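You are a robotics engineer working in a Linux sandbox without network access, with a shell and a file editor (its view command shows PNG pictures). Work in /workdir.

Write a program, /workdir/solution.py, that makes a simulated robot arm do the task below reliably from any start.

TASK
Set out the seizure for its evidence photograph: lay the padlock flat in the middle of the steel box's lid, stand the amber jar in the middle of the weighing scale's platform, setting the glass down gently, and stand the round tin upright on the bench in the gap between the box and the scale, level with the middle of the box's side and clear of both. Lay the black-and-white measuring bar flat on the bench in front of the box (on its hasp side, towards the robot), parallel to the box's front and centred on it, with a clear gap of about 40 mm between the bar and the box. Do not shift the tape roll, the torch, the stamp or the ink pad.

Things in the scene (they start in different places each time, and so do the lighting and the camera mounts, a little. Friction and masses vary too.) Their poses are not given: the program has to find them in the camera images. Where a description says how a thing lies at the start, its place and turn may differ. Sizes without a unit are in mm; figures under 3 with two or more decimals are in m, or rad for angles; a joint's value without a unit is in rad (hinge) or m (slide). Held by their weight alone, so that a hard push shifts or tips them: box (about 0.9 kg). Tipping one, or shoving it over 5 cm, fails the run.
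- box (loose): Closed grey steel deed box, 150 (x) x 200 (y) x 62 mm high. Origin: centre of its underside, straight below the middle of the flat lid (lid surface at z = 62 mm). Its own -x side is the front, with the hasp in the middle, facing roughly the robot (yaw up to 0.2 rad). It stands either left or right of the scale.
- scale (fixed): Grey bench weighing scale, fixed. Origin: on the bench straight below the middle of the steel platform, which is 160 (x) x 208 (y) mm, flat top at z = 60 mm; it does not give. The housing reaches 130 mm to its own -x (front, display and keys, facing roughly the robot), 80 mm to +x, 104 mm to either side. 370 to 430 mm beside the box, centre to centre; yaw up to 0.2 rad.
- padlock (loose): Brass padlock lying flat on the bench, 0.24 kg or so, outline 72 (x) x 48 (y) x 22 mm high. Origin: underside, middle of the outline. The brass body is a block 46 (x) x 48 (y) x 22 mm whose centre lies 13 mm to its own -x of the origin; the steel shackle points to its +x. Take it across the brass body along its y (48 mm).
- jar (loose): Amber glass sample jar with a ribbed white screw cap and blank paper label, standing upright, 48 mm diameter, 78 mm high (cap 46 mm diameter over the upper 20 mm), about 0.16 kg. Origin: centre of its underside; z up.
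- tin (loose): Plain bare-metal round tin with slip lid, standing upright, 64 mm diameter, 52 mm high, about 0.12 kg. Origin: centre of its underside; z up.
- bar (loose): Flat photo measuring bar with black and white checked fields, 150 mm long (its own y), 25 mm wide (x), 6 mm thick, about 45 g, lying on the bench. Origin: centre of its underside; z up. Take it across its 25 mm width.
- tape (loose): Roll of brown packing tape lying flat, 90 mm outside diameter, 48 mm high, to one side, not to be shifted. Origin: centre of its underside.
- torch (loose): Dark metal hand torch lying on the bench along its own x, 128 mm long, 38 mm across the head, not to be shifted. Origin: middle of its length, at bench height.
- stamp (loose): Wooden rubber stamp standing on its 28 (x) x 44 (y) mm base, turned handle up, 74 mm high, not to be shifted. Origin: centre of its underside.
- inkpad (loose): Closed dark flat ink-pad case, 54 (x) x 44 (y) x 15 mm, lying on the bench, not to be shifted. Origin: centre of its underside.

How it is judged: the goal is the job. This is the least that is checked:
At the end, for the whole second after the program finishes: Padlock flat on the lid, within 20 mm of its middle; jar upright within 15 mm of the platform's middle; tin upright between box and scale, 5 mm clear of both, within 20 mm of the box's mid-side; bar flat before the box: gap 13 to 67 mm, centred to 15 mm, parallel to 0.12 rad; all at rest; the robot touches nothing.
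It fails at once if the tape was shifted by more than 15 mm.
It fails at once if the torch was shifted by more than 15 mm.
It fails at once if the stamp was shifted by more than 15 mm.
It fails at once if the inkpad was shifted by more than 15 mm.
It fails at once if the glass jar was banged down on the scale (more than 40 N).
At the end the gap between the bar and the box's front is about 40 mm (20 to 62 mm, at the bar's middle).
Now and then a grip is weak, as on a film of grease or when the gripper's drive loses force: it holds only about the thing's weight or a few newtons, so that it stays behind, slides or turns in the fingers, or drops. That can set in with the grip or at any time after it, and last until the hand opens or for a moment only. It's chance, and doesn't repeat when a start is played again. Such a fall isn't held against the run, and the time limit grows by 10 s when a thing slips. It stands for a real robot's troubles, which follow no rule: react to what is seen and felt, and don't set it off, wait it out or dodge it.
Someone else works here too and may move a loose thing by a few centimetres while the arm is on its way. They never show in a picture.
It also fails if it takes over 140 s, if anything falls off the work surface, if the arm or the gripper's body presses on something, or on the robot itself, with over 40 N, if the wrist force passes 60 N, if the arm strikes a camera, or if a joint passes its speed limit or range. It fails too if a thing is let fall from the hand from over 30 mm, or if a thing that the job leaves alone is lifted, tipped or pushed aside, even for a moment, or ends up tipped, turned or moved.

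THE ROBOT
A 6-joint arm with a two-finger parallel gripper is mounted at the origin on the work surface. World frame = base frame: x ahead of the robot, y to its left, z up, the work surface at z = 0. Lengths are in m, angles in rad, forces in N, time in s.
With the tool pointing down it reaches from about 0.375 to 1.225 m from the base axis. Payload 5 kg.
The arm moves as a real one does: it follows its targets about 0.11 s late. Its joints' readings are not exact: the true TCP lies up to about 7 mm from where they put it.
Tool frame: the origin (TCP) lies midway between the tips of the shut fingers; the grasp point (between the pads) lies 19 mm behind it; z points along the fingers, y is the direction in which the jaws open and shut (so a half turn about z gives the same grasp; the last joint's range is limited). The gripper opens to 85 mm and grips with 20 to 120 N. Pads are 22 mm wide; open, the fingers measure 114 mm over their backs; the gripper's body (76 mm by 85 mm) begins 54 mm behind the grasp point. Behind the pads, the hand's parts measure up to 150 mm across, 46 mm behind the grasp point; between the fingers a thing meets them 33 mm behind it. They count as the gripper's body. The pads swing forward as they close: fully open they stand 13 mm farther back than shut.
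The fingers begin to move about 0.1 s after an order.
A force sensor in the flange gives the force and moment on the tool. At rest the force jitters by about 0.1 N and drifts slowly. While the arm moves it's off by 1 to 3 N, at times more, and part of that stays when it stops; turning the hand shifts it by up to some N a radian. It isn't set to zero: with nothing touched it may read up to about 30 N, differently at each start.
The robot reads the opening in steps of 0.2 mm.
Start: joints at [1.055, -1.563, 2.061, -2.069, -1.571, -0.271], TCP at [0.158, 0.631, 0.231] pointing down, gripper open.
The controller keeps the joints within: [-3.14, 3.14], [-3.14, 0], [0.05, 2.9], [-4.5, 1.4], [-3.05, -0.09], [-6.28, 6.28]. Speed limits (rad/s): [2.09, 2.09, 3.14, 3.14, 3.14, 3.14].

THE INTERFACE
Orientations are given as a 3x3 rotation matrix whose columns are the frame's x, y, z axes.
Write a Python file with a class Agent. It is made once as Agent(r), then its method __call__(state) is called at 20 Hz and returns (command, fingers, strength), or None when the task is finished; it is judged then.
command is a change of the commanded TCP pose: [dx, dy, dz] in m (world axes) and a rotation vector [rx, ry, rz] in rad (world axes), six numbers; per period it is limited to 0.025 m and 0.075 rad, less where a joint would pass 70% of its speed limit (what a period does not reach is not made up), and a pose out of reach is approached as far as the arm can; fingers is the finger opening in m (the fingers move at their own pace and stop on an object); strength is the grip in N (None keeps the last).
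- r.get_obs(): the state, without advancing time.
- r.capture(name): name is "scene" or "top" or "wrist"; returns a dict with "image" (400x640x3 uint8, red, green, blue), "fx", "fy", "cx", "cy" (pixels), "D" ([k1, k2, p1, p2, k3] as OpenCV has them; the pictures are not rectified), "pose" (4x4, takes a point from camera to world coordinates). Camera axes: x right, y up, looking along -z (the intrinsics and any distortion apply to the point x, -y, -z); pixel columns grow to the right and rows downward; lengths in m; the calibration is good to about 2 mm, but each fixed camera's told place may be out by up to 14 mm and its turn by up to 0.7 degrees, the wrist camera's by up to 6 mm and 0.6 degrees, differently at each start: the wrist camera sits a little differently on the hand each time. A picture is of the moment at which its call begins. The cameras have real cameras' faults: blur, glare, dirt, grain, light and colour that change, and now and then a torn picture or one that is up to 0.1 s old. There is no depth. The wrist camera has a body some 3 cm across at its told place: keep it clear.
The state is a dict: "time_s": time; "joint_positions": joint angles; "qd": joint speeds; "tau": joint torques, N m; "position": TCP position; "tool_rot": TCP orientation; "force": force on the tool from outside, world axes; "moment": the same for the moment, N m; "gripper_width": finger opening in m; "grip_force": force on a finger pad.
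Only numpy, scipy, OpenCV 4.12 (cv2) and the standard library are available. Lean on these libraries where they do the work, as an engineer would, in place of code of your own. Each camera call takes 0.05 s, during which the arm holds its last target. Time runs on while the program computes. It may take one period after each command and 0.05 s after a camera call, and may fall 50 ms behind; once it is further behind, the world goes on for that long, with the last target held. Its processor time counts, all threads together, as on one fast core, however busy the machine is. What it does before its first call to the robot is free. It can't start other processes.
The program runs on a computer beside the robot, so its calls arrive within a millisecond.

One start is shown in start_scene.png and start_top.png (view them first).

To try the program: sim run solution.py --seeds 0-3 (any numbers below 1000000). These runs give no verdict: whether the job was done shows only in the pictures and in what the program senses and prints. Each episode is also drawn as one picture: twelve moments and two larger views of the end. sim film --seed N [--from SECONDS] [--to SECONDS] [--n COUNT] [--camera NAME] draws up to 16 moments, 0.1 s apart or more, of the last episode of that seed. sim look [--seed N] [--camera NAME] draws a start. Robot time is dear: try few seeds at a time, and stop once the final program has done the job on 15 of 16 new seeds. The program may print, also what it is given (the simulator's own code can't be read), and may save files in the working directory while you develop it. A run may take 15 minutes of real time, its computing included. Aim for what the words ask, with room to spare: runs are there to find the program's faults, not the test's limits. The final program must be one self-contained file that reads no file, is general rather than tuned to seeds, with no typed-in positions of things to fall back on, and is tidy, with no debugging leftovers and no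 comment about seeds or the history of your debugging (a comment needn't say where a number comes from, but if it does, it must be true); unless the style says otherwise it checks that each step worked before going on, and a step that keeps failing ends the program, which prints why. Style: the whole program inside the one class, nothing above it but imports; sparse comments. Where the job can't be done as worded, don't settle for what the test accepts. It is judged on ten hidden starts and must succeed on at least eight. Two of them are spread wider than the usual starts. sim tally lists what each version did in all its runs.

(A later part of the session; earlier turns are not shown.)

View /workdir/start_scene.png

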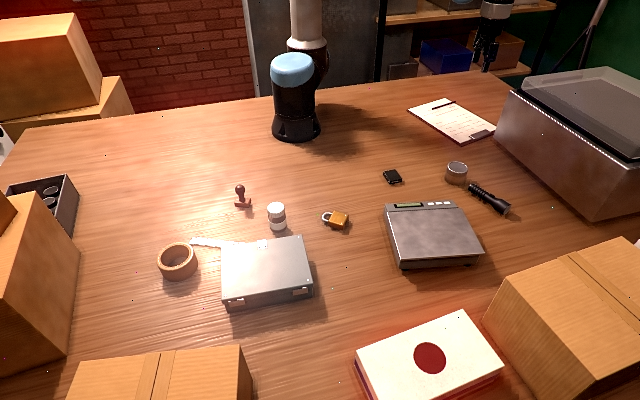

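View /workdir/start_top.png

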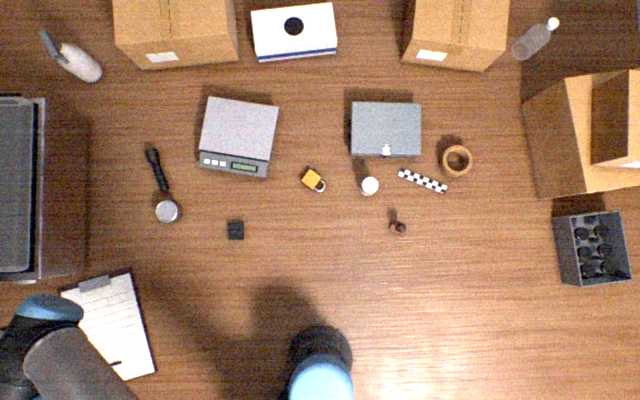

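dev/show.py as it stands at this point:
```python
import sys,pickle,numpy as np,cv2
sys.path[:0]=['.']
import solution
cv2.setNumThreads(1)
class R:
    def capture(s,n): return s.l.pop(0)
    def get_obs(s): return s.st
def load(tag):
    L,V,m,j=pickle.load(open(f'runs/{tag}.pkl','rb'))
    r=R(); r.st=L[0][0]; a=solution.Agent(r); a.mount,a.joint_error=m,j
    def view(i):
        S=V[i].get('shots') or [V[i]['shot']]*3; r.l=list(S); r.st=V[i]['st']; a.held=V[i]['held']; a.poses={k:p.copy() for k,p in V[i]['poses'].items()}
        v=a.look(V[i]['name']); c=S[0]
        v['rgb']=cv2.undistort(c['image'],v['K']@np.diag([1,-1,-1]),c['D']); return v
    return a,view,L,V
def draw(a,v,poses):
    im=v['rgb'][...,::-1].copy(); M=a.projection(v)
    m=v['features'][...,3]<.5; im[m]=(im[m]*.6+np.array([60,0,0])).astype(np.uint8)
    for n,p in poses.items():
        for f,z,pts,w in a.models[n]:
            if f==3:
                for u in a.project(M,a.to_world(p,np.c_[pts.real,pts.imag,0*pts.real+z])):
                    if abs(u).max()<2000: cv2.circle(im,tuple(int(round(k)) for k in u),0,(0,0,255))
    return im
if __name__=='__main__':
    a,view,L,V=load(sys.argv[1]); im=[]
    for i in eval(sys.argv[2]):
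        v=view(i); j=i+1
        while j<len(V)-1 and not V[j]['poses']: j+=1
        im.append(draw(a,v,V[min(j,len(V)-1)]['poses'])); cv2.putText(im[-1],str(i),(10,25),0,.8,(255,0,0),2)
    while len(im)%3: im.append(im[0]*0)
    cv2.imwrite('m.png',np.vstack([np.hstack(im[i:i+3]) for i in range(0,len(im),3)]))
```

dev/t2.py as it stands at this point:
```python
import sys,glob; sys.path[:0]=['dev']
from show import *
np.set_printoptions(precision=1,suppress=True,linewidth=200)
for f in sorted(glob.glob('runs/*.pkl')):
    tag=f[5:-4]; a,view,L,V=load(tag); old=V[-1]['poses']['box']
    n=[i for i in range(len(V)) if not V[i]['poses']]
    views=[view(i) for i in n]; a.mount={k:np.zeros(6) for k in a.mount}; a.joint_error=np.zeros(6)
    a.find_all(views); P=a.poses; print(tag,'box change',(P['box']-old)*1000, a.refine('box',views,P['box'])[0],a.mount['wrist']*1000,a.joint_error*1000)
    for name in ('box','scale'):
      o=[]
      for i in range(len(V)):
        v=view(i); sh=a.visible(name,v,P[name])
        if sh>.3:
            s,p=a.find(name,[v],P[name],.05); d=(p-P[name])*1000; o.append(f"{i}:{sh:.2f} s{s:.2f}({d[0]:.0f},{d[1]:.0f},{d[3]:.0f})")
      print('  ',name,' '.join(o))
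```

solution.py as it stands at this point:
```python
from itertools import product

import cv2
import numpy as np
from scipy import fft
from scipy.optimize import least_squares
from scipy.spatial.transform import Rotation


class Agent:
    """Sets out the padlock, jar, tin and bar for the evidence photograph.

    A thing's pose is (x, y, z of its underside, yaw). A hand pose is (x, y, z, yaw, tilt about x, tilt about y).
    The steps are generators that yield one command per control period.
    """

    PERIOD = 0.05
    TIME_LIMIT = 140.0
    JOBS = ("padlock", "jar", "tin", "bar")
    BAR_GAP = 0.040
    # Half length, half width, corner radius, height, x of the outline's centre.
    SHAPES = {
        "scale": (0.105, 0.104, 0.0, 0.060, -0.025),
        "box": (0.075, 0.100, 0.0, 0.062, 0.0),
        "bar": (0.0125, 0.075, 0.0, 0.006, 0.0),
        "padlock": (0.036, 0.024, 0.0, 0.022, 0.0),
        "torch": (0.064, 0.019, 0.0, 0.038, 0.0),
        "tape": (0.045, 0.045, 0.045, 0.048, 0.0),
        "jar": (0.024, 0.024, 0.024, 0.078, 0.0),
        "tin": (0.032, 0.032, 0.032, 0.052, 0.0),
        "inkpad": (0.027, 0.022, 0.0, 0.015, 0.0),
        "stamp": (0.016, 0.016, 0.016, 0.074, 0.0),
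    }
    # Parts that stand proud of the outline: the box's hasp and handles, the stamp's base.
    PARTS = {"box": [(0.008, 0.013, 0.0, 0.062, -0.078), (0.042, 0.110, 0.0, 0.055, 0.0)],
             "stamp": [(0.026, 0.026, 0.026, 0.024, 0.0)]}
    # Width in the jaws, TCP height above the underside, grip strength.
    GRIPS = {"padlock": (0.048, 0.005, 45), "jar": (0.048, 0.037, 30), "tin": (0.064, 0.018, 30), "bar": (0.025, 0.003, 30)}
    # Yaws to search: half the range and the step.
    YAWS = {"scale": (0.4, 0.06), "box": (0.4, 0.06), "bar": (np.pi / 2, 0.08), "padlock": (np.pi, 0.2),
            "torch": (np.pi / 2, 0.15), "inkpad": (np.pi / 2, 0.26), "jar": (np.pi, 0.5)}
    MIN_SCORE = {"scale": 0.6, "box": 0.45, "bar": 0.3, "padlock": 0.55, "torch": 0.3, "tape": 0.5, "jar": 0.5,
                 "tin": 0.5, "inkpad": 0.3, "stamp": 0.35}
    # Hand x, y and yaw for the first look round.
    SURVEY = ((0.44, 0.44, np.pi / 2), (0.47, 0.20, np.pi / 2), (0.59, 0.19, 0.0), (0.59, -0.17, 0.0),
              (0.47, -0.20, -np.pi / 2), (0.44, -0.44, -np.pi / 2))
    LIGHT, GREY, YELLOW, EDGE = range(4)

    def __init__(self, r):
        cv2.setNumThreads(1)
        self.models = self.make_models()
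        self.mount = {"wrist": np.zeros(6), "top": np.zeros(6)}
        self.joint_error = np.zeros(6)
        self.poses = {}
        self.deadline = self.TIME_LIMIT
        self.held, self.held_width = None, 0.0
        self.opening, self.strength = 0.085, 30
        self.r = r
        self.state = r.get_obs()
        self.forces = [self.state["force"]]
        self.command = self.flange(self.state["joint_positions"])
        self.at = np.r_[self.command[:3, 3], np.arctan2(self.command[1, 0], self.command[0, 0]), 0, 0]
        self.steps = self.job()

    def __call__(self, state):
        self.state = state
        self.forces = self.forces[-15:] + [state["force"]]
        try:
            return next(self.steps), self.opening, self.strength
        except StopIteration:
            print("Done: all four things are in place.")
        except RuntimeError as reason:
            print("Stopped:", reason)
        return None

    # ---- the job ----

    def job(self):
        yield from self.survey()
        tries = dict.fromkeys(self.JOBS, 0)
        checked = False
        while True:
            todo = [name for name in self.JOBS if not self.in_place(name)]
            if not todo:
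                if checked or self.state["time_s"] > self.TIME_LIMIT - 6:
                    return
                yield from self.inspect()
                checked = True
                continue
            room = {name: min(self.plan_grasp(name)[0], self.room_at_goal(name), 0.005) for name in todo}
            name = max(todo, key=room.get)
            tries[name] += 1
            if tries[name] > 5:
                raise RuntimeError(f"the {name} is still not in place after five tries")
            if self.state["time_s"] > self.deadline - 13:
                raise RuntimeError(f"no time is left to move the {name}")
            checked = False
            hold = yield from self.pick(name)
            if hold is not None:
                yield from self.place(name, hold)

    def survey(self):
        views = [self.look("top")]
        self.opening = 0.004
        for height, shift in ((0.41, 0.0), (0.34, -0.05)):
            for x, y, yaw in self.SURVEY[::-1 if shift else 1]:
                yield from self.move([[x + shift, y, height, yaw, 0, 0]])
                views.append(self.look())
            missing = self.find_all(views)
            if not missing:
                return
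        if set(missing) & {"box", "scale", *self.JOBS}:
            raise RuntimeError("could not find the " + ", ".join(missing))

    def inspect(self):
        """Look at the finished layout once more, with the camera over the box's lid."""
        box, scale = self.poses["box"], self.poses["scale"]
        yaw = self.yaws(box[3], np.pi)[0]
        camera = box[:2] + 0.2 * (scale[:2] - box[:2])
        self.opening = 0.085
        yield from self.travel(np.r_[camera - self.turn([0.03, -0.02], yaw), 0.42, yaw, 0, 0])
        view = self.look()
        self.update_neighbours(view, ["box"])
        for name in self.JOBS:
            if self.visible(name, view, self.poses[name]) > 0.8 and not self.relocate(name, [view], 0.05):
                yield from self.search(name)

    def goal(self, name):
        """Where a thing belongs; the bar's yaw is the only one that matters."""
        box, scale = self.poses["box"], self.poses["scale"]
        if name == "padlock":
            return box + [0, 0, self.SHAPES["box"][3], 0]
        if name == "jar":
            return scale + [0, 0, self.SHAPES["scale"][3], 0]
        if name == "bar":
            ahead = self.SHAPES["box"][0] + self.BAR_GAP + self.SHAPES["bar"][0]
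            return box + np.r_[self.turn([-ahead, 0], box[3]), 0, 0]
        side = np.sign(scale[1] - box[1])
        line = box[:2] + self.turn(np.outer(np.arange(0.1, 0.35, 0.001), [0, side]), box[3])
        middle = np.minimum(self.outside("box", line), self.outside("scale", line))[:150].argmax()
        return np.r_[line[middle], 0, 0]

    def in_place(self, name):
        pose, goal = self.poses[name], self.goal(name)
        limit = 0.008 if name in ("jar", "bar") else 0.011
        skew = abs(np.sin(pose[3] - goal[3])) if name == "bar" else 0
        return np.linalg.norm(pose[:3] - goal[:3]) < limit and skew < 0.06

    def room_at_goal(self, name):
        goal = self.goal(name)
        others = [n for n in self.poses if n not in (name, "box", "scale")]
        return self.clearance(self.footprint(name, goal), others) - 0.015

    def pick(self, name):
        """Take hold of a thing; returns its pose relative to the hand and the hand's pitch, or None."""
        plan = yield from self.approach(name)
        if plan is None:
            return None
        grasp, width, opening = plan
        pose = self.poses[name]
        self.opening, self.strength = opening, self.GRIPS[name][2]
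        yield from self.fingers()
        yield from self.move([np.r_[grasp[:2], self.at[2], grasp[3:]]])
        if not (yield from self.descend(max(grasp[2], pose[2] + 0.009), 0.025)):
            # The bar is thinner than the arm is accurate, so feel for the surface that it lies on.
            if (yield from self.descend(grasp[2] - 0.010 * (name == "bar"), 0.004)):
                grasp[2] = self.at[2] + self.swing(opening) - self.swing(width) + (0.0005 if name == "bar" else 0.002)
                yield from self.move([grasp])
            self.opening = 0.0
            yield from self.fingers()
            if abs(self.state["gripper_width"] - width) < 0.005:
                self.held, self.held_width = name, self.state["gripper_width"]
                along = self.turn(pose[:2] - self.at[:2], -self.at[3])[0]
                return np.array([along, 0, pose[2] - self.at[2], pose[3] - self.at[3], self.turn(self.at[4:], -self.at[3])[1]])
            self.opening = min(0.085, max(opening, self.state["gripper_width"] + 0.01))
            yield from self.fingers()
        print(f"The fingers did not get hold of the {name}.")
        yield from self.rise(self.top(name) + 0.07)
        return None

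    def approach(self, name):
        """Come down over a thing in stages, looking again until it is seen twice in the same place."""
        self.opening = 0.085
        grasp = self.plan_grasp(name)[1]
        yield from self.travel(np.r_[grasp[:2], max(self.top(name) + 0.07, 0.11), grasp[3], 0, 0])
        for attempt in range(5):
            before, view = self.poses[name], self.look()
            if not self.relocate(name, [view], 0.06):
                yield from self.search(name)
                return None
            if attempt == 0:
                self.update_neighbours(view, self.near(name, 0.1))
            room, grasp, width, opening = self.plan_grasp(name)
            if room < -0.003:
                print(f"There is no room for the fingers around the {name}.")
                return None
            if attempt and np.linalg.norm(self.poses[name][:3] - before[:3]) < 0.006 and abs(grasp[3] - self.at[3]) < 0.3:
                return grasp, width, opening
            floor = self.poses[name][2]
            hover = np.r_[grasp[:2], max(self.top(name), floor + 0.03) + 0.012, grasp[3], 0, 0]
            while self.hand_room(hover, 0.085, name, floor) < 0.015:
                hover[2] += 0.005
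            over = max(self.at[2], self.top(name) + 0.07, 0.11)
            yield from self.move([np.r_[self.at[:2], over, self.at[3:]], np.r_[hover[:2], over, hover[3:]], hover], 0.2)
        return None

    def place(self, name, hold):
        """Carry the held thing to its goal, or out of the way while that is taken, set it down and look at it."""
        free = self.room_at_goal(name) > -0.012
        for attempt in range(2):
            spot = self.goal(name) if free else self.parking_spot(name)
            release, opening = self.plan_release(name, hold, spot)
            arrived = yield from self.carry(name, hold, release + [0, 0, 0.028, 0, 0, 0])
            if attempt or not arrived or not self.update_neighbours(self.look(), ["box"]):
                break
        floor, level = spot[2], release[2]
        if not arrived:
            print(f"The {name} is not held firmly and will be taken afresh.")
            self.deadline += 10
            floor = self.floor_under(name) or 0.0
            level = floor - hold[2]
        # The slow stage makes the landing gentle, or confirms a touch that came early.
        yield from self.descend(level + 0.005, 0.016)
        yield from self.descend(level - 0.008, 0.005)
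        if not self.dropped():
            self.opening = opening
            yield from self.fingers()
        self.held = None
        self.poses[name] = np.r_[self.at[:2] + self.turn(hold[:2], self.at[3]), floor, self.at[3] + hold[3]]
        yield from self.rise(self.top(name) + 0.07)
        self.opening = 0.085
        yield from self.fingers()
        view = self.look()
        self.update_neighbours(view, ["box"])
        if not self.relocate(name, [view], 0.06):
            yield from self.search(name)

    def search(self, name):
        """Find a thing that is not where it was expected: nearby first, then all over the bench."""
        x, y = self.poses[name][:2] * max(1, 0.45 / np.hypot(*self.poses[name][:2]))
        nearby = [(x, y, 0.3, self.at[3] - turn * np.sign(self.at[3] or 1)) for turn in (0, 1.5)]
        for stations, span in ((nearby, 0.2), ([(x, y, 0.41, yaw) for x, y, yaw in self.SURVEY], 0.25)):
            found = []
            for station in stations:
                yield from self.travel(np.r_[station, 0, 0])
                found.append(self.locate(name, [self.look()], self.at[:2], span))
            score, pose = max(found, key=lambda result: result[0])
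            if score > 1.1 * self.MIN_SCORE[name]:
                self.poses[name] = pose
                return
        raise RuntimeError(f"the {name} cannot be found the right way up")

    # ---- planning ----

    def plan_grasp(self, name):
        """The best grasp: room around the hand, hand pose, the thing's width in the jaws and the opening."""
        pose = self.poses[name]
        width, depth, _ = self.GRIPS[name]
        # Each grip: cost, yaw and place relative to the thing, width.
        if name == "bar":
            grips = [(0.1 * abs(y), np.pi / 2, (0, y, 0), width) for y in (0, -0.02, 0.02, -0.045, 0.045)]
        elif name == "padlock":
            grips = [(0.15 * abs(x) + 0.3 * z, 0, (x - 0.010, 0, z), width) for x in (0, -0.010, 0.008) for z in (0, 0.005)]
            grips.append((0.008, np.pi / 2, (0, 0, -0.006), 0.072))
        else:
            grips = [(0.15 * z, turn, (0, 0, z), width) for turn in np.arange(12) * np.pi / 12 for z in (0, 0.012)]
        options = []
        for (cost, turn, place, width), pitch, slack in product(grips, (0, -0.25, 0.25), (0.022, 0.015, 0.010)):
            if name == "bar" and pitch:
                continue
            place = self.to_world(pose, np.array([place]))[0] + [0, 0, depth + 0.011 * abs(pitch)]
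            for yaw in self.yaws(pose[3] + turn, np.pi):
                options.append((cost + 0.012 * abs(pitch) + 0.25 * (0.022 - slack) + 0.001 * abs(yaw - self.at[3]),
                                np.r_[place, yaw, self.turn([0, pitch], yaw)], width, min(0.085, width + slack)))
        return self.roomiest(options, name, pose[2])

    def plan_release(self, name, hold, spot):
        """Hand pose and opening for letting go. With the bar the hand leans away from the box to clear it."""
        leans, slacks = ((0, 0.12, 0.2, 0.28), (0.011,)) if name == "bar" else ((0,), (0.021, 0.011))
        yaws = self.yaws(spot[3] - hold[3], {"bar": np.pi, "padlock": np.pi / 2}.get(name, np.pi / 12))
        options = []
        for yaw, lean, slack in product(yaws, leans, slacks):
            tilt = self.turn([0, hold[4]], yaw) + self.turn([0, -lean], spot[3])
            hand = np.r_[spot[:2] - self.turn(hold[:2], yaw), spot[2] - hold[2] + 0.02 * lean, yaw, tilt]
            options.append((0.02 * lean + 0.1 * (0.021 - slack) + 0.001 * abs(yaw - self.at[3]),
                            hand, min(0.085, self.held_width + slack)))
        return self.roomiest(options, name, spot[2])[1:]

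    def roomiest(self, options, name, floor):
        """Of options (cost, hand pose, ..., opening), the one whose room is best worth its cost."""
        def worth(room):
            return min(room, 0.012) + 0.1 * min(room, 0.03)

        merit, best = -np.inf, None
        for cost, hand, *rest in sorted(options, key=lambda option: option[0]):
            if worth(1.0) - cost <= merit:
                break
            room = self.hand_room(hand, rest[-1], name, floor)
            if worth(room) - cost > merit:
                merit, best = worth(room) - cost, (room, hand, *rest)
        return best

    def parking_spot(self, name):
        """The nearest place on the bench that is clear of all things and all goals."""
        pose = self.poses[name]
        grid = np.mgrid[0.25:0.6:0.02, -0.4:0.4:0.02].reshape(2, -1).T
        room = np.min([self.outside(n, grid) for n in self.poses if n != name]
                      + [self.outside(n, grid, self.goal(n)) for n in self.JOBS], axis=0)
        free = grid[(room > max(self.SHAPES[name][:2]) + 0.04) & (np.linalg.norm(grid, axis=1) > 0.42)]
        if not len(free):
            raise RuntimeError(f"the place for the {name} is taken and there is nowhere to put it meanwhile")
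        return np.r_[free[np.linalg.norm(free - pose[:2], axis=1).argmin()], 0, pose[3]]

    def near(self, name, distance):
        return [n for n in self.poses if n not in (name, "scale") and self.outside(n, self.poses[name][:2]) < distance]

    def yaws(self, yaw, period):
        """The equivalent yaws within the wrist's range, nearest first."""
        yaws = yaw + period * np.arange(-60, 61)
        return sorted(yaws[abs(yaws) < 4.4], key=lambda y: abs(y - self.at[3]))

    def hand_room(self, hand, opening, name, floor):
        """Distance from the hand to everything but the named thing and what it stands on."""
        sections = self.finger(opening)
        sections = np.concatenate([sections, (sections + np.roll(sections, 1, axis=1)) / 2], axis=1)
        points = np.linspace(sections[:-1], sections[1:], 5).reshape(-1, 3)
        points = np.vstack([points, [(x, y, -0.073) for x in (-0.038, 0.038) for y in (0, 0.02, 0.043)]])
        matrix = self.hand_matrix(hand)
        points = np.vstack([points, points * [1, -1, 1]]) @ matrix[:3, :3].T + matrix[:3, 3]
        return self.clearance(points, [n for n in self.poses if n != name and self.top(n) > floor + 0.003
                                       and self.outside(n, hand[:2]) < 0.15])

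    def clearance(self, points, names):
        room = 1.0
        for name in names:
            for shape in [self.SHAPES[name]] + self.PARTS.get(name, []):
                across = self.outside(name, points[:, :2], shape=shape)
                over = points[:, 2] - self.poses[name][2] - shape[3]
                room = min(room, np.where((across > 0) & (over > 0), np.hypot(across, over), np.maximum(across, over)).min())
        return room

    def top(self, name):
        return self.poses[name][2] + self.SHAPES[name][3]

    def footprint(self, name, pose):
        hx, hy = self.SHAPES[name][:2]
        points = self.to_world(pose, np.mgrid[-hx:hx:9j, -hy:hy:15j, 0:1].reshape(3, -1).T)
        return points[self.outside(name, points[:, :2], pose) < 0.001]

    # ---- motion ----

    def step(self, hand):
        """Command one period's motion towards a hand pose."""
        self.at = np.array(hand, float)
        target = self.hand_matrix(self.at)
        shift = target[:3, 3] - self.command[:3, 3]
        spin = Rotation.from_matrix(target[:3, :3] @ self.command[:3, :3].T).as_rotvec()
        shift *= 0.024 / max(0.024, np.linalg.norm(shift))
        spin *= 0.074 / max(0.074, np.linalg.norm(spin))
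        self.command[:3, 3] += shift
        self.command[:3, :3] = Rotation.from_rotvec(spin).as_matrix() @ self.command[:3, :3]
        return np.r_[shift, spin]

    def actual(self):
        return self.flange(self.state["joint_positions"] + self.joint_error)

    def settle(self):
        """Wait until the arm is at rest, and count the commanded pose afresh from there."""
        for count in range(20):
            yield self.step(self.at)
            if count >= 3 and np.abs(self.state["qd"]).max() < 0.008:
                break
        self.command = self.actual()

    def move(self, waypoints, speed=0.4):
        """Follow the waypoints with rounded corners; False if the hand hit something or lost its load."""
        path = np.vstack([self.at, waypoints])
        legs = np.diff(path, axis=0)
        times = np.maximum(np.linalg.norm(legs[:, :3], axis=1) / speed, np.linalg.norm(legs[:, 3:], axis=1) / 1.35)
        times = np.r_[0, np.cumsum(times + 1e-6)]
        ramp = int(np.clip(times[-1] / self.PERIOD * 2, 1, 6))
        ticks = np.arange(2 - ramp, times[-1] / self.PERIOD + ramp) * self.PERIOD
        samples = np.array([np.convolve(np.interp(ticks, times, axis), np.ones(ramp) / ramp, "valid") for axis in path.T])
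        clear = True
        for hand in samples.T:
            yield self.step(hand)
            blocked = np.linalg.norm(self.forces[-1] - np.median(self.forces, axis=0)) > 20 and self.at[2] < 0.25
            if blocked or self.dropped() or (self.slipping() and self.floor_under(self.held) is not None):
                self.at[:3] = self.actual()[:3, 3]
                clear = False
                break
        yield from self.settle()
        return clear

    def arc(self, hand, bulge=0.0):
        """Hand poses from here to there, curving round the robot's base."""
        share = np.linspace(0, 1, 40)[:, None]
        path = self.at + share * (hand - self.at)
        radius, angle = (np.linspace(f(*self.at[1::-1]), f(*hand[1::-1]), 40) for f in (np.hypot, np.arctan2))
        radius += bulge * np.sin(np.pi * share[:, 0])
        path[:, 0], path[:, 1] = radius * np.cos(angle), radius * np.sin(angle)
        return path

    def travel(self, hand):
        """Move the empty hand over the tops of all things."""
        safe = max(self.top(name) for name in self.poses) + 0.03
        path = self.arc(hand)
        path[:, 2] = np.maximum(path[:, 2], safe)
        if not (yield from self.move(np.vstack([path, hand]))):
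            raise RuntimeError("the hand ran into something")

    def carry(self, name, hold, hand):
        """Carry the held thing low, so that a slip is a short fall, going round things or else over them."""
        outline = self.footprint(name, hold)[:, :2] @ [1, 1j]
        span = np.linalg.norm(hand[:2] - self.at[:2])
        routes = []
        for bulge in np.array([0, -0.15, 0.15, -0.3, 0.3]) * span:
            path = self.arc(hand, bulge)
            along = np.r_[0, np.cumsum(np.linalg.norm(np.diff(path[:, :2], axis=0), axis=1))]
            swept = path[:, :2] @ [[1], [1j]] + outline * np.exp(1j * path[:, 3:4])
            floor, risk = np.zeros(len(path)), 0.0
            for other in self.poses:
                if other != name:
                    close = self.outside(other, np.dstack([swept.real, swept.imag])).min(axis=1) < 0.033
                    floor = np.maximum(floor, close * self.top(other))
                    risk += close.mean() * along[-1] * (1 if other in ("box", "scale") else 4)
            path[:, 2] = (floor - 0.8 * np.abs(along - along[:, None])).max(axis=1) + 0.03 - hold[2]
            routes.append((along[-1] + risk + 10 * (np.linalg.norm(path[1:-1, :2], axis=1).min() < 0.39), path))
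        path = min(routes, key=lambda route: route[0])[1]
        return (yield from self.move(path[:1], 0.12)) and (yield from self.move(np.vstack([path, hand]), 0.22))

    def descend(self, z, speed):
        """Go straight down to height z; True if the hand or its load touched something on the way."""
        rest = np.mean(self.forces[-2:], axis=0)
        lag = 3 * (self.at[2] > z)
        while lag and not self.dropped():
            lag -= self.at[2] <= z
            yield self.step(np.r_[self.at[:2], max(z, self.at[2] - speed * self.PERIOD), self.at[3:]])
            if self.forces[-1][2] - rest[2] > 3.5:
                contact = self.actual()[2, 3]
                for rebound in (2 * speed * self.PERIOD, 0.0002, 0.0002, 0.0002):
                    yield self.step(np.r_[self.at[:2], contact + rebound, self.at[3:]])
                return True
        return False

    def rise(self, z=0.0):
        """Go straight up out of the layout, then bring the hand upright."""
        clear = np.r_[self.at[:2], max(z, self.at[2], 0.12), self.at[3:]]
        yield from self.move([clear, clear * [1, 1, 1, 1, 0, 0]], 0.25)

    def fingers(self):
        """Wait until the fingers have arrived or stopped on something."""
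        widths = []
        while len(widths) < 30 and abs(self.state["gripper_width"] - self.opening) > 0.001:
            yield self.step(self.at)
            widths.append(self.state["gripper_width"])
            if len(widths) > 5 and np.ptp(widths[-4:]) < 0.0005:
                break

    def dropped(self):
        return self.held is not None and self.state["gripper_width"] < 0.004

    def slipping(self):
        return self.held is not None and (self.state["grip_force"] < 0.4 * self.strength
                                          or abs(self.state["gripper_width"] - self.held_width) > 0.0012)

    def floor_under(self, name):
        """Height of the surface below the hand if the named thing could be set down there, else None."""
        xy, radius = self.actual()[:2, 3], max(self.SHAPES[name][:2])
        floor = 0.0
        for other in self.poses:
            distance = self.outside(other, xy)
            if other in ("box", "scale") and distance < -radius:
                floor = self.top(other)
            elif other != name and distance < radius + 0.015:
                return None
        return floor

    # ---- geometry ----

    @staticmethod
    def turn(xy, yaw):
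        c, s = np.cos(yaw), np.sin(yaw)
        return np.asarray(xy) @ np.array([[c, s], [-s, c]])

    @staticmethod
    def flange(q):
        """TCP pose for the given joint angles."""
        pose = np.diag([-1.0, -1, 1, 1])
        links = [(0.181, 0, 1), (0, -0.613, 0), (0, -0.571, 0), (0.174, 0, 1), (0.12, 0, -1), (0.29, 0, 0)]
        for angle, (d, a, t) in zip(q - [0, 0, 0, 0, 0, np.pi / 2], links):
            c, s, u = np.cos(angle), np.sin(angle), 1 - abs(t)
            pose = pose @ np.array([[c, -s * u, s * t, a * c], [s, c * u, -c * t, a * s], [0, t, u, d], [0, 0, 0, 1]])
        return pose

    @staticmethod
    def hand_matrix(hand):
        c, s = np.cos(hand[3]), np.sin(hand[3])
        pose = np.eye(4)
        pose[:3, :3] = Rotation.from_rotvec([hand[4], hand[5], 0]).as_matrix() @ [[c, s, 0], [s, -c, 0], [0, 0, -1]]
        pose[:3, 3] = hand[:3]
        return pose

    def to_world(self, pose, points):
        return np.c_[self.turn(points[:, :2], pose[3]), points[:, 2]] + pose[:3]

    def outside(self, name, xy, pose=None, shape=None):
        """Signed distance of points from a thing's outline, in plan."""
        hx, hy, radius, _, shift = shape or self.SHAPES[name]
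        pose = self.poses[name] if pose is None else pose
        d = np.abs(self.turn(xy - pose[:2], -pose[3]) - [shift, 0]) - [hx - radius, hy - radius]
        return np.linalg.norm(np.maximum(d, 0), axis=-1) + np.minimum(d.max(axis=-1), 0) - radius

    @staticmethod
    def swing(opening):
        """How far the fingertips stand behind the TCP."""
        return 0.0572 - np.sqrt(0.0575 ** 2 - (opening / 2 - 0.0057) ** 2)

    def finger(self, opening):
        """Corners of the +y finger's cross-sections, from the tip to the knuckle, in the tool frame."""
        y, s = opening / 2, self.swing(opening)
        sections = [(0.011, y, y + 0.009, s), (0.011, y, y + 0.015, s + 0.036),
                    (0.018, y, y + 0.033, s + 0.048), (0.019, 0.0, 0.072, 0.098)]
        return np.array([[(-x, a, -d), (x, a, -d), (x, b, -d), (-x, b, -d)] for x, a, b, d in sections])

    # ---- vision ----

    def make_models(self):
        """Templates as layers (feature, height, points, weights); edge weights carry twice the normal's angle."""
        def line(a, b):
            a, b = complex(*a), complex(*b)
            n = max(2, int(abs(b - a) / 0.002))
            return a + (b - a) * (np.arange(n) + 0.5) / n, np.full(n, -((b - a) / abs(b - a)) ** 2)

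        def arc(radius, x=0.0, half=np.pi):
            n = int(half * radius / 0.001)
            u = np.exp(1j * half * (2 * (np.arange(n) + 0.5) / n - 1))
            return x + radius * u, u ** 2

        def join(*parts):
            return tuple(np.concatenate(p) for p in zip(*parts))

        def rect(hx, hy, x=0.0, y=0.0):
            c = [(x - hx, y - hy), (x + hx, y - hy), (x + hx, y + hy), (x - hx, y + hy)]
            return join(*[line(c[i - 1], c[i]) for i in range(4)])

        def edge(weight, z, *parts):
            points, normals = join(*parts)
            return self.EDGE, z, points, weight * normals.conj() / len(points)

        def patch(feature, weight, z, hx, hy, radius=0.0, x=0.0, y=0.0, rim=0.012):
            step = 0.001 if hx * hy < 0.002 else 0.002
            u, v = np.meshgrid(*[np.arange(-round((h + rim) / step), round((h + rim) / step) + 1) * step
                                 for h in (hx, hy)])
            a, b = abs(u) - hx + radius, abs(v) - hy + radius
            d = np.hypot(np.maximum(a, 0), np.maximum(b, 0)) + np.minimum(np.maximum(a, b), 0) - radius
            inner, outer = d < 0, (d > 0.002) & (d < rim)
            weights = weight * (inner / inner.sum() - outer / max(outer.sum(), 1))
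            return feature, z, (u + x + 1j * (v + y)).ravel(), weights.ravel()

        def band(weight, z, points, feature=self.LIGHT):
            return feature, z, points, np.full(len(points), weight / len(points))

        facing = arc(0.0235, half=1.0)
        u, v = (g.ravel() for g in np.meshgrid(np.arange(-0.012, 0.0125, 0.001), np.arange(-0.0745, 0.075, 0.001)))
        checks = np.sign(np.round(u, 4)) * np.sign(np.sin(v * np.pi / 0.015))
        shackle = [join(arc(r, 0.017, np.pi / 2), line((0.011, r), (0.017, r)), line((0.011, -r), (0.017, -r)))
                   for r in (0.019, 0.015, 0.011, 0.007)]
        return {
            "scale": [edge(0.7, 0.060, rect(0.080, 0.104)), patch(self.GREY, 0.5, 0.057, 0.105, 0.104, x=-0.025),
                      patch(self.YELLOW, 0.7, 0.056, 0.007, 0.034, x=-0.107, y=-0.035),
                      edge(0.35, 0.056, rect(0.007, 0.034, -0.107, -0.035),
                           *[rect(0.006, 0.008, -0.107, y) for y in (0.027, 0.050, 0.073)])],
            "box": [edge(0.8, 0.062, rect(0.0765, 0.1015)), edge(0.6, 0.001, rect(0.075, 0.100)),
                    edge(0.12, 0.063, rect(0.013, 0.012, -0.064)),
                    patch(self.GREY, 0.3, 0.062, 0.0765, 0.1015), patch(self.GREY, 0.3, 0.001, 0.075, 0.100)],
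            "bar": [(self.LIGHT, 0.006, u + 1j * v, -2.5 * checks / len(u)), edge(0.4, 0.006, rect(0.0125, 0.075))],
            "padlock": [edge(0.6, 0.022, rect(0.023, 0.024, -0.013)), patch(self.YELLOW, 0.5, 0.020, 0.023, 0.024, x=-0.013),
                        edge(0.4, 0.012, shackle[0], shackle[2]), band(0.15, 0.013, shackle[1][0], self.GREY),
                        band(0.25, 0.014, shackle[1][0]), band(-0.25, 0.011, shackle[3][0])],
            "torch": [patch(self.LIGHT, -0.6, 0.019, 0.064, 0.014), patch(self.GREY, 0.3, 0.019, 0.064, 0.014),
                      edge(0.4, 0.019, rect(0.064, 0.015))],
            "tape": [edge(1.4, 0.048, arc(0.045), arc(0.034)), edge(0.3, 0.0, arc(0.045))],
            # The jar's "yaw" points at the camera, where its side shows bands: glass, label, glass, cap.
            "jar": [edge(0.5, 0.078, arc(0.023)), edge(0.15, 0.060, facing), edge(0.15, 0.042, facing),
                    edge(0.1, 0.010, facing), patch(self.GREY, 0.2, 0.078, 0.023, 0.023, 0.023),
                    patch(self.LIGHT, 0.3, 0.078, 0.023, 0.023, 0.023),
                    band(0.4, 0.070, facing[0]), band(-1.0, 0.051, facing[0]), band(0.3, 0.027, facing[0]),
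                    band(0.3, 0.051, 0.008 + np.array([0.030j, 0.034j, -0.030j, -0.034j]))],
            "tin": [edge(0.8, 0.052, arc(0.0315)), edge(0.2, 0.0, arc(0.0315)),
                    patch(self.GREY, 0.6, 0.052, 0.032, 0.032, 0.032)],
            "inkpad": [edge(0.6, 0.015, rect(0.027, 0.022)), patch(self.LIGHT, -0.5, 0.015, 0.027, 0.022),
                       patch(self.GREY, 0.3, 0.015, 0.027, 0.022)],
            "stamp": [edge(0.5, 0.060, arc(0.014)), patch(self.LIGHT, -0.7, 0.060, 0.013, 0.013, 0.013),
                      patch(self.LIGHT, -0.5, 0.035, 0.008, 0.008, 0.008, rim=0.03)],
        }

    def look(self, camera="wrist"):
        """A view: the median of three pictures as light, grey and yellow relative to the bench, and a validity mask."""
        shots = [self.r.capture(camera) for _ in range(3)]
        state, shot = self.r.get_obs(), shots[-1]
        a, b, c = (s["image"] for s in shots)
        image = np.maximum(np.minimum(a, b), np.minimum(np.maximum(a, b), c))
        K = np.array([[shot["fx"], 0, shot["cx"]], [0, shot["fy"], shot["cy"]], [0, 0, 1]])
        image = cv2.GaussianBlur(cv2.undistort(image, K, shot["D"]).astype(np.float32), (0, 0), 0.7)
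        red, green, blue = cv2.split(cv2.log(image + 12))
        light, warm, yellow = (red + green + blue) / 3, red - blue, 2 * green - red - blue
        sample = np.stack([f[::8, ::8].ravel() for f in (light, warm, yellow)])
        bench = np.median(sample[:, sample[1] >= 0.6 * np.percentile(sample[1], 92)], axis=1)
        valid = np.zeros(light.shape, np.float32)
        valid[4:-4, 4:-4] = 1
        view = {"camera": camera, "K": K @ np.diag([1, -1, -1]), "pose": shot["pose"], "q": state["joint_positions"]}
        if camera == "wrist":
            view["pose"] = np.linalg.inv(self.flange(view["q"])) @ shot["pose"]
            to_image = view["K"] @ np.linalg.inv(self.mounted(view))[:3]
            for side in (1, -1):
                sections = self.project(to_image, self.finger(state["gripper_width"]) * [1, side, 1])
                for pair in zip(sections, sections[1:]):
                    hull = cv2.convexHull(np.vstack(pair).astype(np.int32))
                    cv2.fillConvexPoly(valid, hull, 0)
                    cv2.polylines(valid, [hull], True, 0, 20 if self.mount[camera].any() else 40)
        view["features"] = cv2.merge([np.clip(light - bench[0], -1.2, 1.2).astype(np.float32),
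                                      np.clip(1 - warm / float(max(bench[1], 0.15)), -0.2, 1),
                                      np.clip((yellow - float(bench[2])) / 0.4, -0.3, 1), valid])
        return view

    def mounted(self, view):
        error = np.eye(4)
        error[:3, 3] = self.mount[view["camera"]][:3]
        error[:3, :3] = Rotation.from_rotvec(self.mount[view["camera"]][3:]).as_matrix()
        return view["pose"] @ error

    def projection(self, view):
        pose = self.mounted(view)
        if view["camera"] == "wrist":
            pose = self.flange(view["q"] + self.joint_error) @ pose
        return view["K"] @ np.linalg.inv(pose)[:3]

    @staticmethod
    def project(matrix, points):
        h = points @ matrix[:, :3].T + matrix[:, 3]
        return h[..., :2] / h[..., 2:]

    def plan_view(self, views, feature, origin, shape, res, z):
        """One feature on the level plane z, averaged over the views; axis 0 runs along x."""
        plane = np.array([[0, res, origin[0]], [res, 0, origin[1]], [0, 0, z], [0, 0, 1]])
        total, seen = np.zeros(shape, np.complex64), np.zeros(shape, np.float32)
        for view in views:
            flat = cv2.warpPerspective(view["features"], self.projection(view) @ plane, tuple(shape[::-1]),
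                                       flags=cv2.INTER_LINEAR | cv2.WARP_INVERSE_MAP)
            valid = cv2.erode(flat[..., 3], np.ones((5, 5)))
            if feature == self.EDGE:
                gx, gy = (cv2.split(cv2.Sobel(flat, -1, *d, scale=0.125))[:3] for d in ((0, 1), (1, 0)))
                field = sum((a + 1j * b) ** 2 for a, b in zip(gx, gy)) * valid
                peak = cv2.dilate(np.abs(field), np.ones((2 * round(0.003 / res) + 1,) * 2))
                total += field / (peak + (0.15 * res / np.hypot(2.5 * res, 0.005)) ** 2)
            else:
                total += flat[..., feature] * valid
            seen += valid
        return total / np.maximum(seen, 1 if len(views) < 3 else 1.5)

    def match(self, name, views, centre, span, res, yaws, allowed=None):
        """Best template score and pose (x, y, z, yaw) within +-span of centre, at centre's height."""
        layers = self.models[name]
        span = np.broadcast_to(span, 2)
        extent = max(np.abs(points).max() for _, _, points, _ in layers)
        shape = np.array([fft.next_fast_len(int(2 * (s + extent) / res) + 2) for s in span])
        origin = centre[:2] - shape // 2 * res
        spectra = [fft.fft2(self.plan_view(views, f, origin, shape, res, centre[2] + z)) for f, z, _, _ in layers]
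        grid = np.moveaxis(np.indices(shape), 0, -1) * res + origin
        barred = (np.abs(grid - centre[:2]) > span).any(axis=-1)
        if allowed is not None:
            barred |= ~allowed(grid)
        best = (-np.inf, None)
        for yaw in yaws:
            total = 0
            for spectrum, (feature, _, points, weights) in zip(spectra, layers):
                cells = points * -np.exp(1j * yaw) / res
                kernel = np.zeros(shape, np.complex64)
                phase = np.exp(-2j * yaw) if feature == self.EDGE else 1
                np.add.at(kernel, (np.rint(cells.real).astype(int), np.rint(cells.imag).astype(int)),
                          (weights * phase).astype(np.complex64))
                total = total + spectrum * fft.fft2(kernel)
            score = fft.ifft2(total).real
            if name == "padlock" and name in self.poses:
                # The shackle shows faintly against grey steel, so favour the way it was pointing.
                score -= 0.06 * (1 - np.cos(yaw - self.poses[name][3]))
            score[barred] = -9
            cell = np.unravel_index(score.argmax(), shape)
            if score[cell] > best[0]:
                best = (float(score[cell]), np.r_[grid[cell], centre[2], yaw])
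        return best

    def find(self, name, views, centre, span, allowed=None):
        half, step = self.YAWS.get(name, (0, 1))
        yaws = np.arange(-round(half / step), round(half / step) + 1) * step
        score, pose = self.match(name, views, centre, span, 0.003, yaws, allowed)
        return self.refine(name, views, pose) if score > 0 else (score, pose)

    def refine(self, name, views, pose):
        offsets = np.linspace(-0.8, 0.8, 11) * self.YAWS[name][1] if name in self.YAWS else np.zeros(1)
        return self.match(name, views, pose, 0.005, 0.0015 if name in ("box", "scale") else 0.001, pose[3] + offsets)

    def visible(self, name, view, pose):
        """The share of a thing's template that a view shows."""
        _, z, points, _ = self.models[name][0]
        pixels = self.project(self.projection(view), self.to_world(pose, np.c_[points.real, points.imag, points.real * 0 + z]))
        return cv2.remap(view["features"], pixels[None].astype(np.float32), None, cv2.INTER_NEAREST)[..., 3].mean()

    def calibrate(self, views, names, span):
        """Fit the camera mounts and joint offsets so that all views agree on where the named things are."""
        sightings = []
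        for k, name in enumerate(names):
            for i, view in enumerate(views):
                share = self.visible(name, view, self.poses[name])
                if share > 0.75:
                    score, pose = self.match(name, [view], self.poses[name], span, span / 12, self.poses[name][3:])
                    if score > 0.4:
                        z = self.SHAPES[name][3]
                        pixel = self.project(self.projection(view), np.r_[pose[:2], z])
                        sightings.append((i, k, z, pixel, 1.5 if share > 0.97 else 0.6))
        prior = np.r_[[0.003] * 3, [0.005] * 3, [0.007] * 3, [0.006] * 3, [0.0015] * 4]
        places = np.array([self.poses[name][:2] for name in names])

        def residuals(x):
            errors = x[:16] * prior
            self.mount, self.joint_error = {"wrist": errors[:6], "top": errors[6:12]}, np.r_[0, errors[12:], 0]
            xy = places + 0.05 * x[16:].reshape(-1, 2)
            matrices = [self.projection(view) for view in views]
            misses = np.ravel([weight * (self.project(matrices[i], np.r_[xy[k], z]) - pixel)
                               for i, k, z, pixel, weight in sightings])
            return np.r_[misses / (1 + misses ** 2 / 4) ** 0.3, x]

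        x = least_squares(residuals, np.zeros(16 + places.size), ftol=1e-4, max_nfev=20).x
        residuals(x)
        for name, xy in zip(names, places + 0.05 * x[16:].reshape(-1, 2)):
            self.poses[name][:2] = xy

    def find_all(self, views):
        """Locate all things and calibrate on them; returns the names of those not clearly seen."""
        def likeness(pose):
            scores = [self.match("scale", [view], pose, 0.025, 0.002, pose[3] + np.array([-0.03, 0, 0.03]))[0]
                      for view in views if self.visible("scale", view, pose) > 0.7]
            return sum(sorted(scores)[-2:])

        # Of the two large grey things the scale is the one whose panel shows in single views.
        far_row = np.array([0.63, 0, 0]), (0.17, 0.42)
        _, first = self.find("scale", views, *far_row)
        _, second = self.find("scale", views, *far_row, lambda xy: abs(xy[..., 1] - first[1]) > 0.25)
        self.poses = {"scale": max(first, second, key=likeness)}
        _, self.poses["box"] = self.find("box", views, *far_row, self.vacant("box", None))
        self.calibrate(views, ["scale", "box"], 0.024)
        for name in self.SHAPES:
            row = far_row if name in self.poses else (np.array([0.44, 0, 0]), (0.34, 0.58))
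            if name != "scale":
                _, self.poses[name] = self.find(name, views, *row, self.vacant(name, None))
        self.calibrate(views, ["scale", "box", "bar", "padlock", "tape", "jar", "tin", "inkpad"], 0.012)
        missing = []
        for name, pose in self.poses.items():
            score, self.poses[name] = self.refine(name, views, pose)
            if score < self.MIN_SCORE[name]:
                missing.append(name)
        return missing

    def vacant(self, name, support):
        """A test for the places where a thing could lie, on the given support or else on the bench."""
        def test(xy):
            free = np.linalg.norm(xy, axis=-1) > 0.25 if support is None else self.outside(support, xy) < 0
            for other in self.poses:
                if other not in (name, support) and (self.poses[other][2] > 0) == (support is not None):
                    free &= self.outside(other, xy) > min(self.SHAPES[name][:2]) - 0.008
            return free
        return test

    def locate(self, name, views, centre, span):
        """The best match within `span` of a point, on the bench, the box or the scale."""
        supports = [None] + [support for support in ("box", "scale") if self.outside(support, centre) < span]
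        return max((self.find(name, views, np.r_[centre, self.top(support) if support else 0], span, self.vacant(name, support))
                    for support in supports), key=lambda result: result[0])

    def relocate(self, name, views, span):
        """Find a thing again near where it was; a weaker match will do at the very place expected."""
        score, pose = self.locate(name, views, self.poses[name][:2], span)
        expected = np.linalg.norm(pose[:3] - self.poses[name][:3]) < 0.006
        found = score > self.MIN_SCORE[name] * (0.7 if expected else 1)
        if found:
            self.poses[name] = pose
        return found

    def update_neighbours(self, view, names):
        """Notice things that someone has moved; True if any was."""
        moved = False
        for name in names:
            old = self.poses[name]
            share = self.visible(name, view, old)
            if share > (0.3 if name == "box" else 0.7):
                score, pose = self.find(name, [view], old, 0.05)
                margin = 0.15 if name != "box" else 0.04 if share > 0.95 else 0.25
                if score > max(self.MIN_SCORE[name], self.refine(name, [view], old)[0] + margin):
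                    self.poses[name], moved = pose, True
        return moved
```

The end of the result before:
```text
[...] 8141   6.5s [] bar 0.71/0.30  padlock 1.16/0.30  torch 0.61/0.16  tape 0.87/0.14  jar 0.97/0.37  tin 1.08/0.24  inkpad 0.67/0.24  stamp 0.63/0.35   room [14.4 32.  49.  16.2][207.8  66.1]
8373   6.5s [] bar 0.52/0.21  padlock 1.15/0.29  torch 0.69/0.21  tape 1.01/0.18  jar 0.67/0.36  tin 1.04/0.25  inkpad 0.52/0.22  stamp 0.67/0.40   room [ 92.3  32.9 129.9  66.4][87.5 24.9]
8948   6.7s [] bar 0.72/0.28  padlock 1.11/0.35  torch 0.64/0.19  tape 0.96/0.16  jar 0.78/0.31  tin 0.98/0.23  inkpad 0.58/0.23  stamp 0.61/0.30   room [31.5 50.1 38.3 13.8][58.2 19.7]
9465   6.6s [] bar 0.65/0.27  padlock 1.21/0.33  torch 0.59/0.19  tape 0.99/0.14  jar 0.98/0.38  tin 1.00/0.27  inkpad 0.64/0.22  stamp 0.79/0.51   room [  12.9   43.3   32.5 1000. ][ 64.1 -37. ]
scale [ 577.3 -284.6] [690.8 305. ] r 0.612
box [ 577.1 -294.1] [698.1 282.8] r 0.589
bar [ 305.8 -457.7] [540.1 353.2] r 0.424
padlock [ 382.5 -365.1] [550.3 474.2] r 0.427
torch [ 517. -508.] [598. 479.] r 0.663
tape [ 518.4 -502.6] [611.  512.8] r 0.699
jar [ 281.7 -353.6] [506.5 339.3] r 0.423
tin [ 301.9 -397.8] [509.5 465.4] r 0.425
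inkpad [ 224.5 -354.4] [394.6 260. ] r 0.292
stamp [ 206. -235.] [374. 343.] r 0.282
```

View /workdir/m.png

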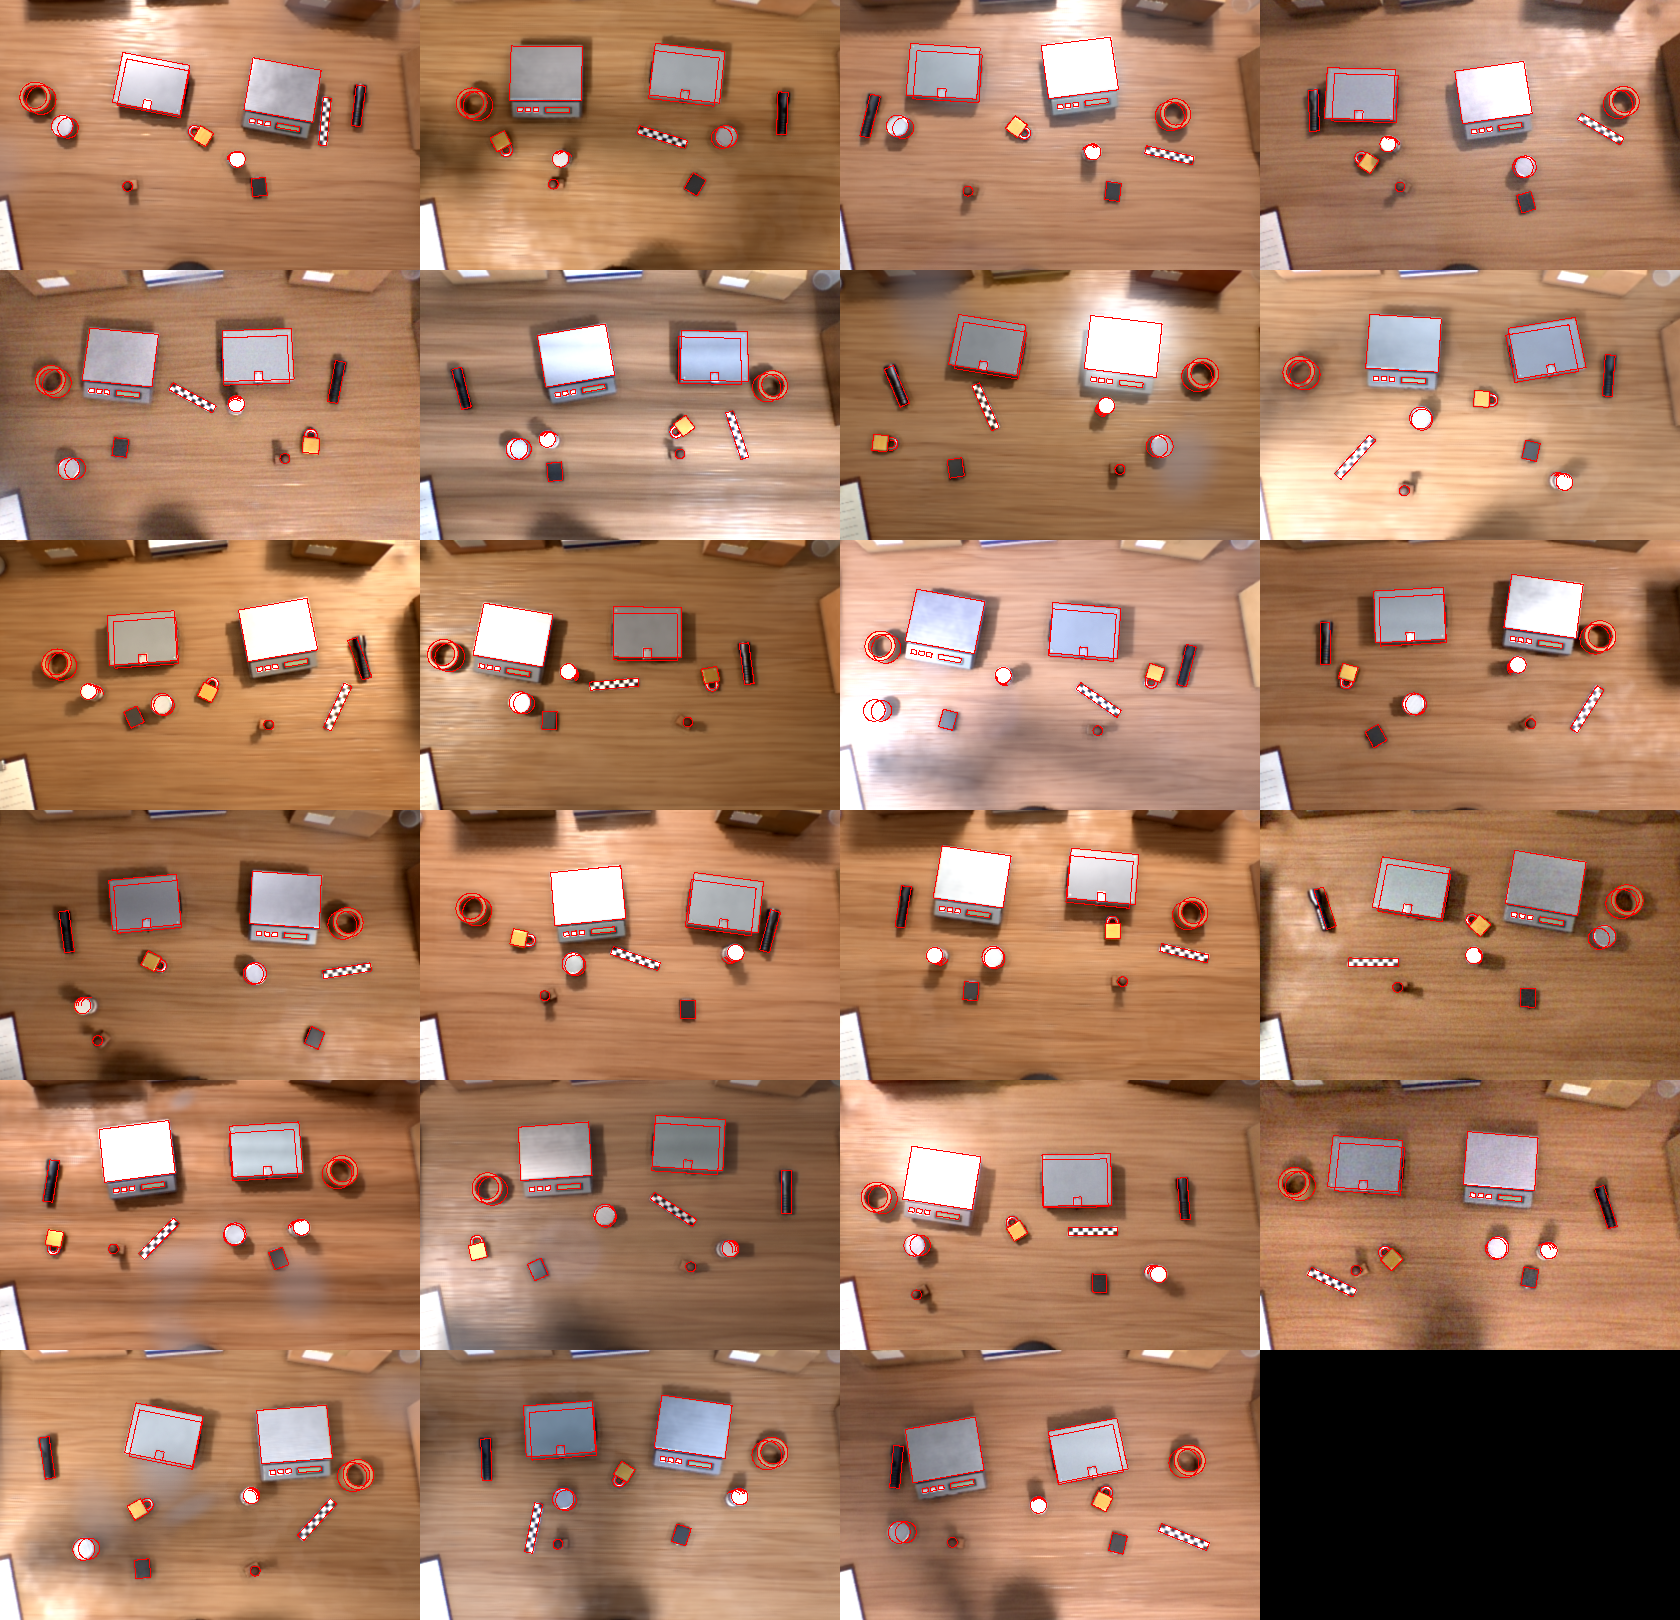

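```bash
cd /workdir; cat > dev/t6.py <<'E'
import sys,glob,os,time; sys.path[:0]=['dev']
from show import *
from multiprocessing import Pool
np.set_printoptions(precision=2,suppress=True,linewidth=200)
def one(f):
    tag=f[5:-4]; a,view,L,V=load(tag)
    views=[view(i) for i in range(len(V)) if not V[i]['poses']]
    c=f'/tmp/cal{tag}.pkl'
    if not os.path.exists(c): a.find_all(views); pickle.dump((a.poses,a.mount,a.joint_error),open(c,'wb'))
    a.poses,a.mount,a.joint_error=pickle.load(open(c,'rb'))
    n='stamp'; p=a.poses[n]; vac=a.vacant(n,None)
    s,p2=a.find(n,views,p,.02)
    fp,q=a.find(n,views,np.array([.44,0,0]),(.34,.58),lambda g:vac(g)&(np.linalg.norm(g-p[:2],axis=-1)>.04))
    M=a.models[n]; o=[]
    for k in (p2,q):
        o.append([])
        for l in M:
            a.models[n]=[l]; o[-1].append(a.match(n,views,k,.0006,.001,k[3:])[0])
    near=min((m for m in a.poses if m!=n),key=lambda m:a.outside(m,q[:2]))
    return f"{tag:6} {s:.2f} {np.array(o[0])} d{(p2-p)[:2]*1000}| {fp:.2f} {np.array(o[1])} {q[:2]} {near} {a.outside(near,q[:2]):.3f}"
print('\n'.join(Pool(4).map(one,sorted(glob.glob('runs/*.pkl')))))
E
python3 - <<'E'
s=open('solution.py').read()
s=s.replace("0.008, 0.008, 0.008, rim=0.03)],","""0.008, 0.008, 0.008, rim=0.03),
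                      band(-0.5, 0.060, arc(0.007)[0], self.GREY), band(-1.0, 0.060, arc(0.007)[0], self.YELLOW)],""")
open('solution.py','w').write(s)
E
OMP_NUM_THREADS=1 python3 dev/t6.py
```

```text
10417  1.19 [0.31 0.29 0.27 0.02 0.3 ] d[0. 0.]| 0.61 [0.06 0.23 0.23 0.02 0.08] [0.54 0.21] box 0.015
1103   1.03 [ 0.24  0.28  0.31 -0.09  0.3 ] d[0. 0.]| 0.51 [0.08 0.21 0.12 0.03 0.07] [0.36 0.16] jar 0.017
13183  0.90 [0.27 0.16 0.16 0.02 0.3 ] d[0. 0.]| 0.43 [ 0.08  0.19  0.14 -0.07  0.1 ] [0.58 0.35] box 0.015
1550   0.81 [ 0.24  0.2   0.18 -0.07  0.27] d[0. 0.]| 0.51 [ 0.02  0.24  0.18 -0.01  0.07] [0.52 0.31] box 0.014
17099  1.14 [0.2  0.3  0.34 0.01 0.29] d[0. 0.]| 0.52 [ 0.06  0.18  0.26 -0.03  0.06] [ 0.56 -0.09] box 0.017
17679  1.03 [ 0.14  0.35  0.32 -0.06  0.28] d[0. 0.]| 0.51 [0.1  0.18 0.16 0.   0.07] [0.75 0.12] scale 0.018
21480  0.91 [ 0.2   0.21  0.22 -0.02  0.3 ] d[0. 0.]| 0.53 [0.06 0.24 0.2  0.   0.03] [0.58 0.12] box 0.014
2278   0.76 [ 0.24  0.25  0.22 -0.23  0.28] d[0. 0.]| 0.36 [0.05 0.15 0.09 0.   0.07] [0.77 0.19] scale 0.017
24405  0.99 [ 0.21  0.25  0.24 -0.01  0.3 ] d[0. 0.]| 0.52 [ 0.04  0.21  0.26 -0.04  0.06] [ 0.52 -0.29] scale 0.009
2857   1.21 [0.26 0.3  0.3  0.06 0.3 ] d[0. 0.]| 0.72 [0.05 0.3  0.19 0.02 0.15] [0.42 0.24] tin 0.013
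3503   0.92 [ 0.22  0.26  0.29 -0.05  0.21] d[0. 0.]| 0.47 [ 0.04  0.22  0.19 -0.09  0.1 ] [0.58 0.15] scale 0.014
3822   0.97 [ 0.2   0.24  0.24 -0.02  0.3 ] d[0. 0.]| 0.74 [-0.    0.31  0.41  0.01  0.02] [ 0.58 -0.34] scale 0.015
392    0.92 [ 0.12  0.24  0.26 -0.    0.3 ] d[0. 0.]| 0.48 [ 0.02  0.24  0.27 -0.15  0.1 ] [ 0.55 -0.14] scale 0.007
4459   0.90 [ 0.22  0.23  0.22 -0.04  0.28] d[0. 0.]| 0.51 [-0.03  0.21  0.15  0.01  0.17] [0.27 0.54] tape 0.284
4654   0.70 [ 0.2   0.16  0.16 -0.08  0.26] d[0. 0.]| 0.41 [ 0.03  0.16  0.2   0.04 -0.02] [0.4  0.32] jar 0.014
628    0.95 [ 0.27  0.26  0.22 -0.09  0.29] d[0. 0.]| 0.37 [ 0.06  0.17  0.16 -0.02  0.  ] [ 0.56 -0.5 ] tape 0.013
6758   0.86 [ 0.21  0.24  0.24 -0.1   0.28] d[0. 0.]| 0.54 [ 0.06  0.25  0.24 -0.07  0.06] [ 0.69 -0.31] box 0.015
6919   0.84 [ 0.23  0.2   0.18 -0.05  0.28] d[0. 0.]| 0.53 [0.04 0.19 0.22 0.   0.08] [0.56 0.35] tape 0.013
7525   0.79 [ 0.16  0.15  0.22 -0.03  0.29] d[0. 0.]| 0.56 [0.07 0.21 0.17 0.02 0.08] [ 0.55 -0.23] box 0.016
8141   0.72 [ 0.19  0.23  0.19 -0.13  0.23] d[0. 0.]| 0.33 [ 0.06  0.11  0.08 -0.04  0.13] [ 0.76 -0.17] scale 0.020
8373   0.91 [ 0.23  0.22  0.23 -0.06  0.3 ] d[0. 0.]| 0.53 [0.07 0.16 0.11 0.03 0.16] [0.74 0.13] box 0.015
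8948   0.48 [ 0.28  0.18  0.15 -0.34  0.21] d[0. 0.]| 0.34 [ 0.04  0.13  0.09 -0.02  0.1 ] [ 0.65 -0.46] tape 0.009
9465   1.07 [0.21 0.29 0.28 0.03 0.27] d[0. 0.]| 0.43 [ 0.05  0.27  0.19 -0.23  0.15] [0.61 0.39] torch 0.011
```

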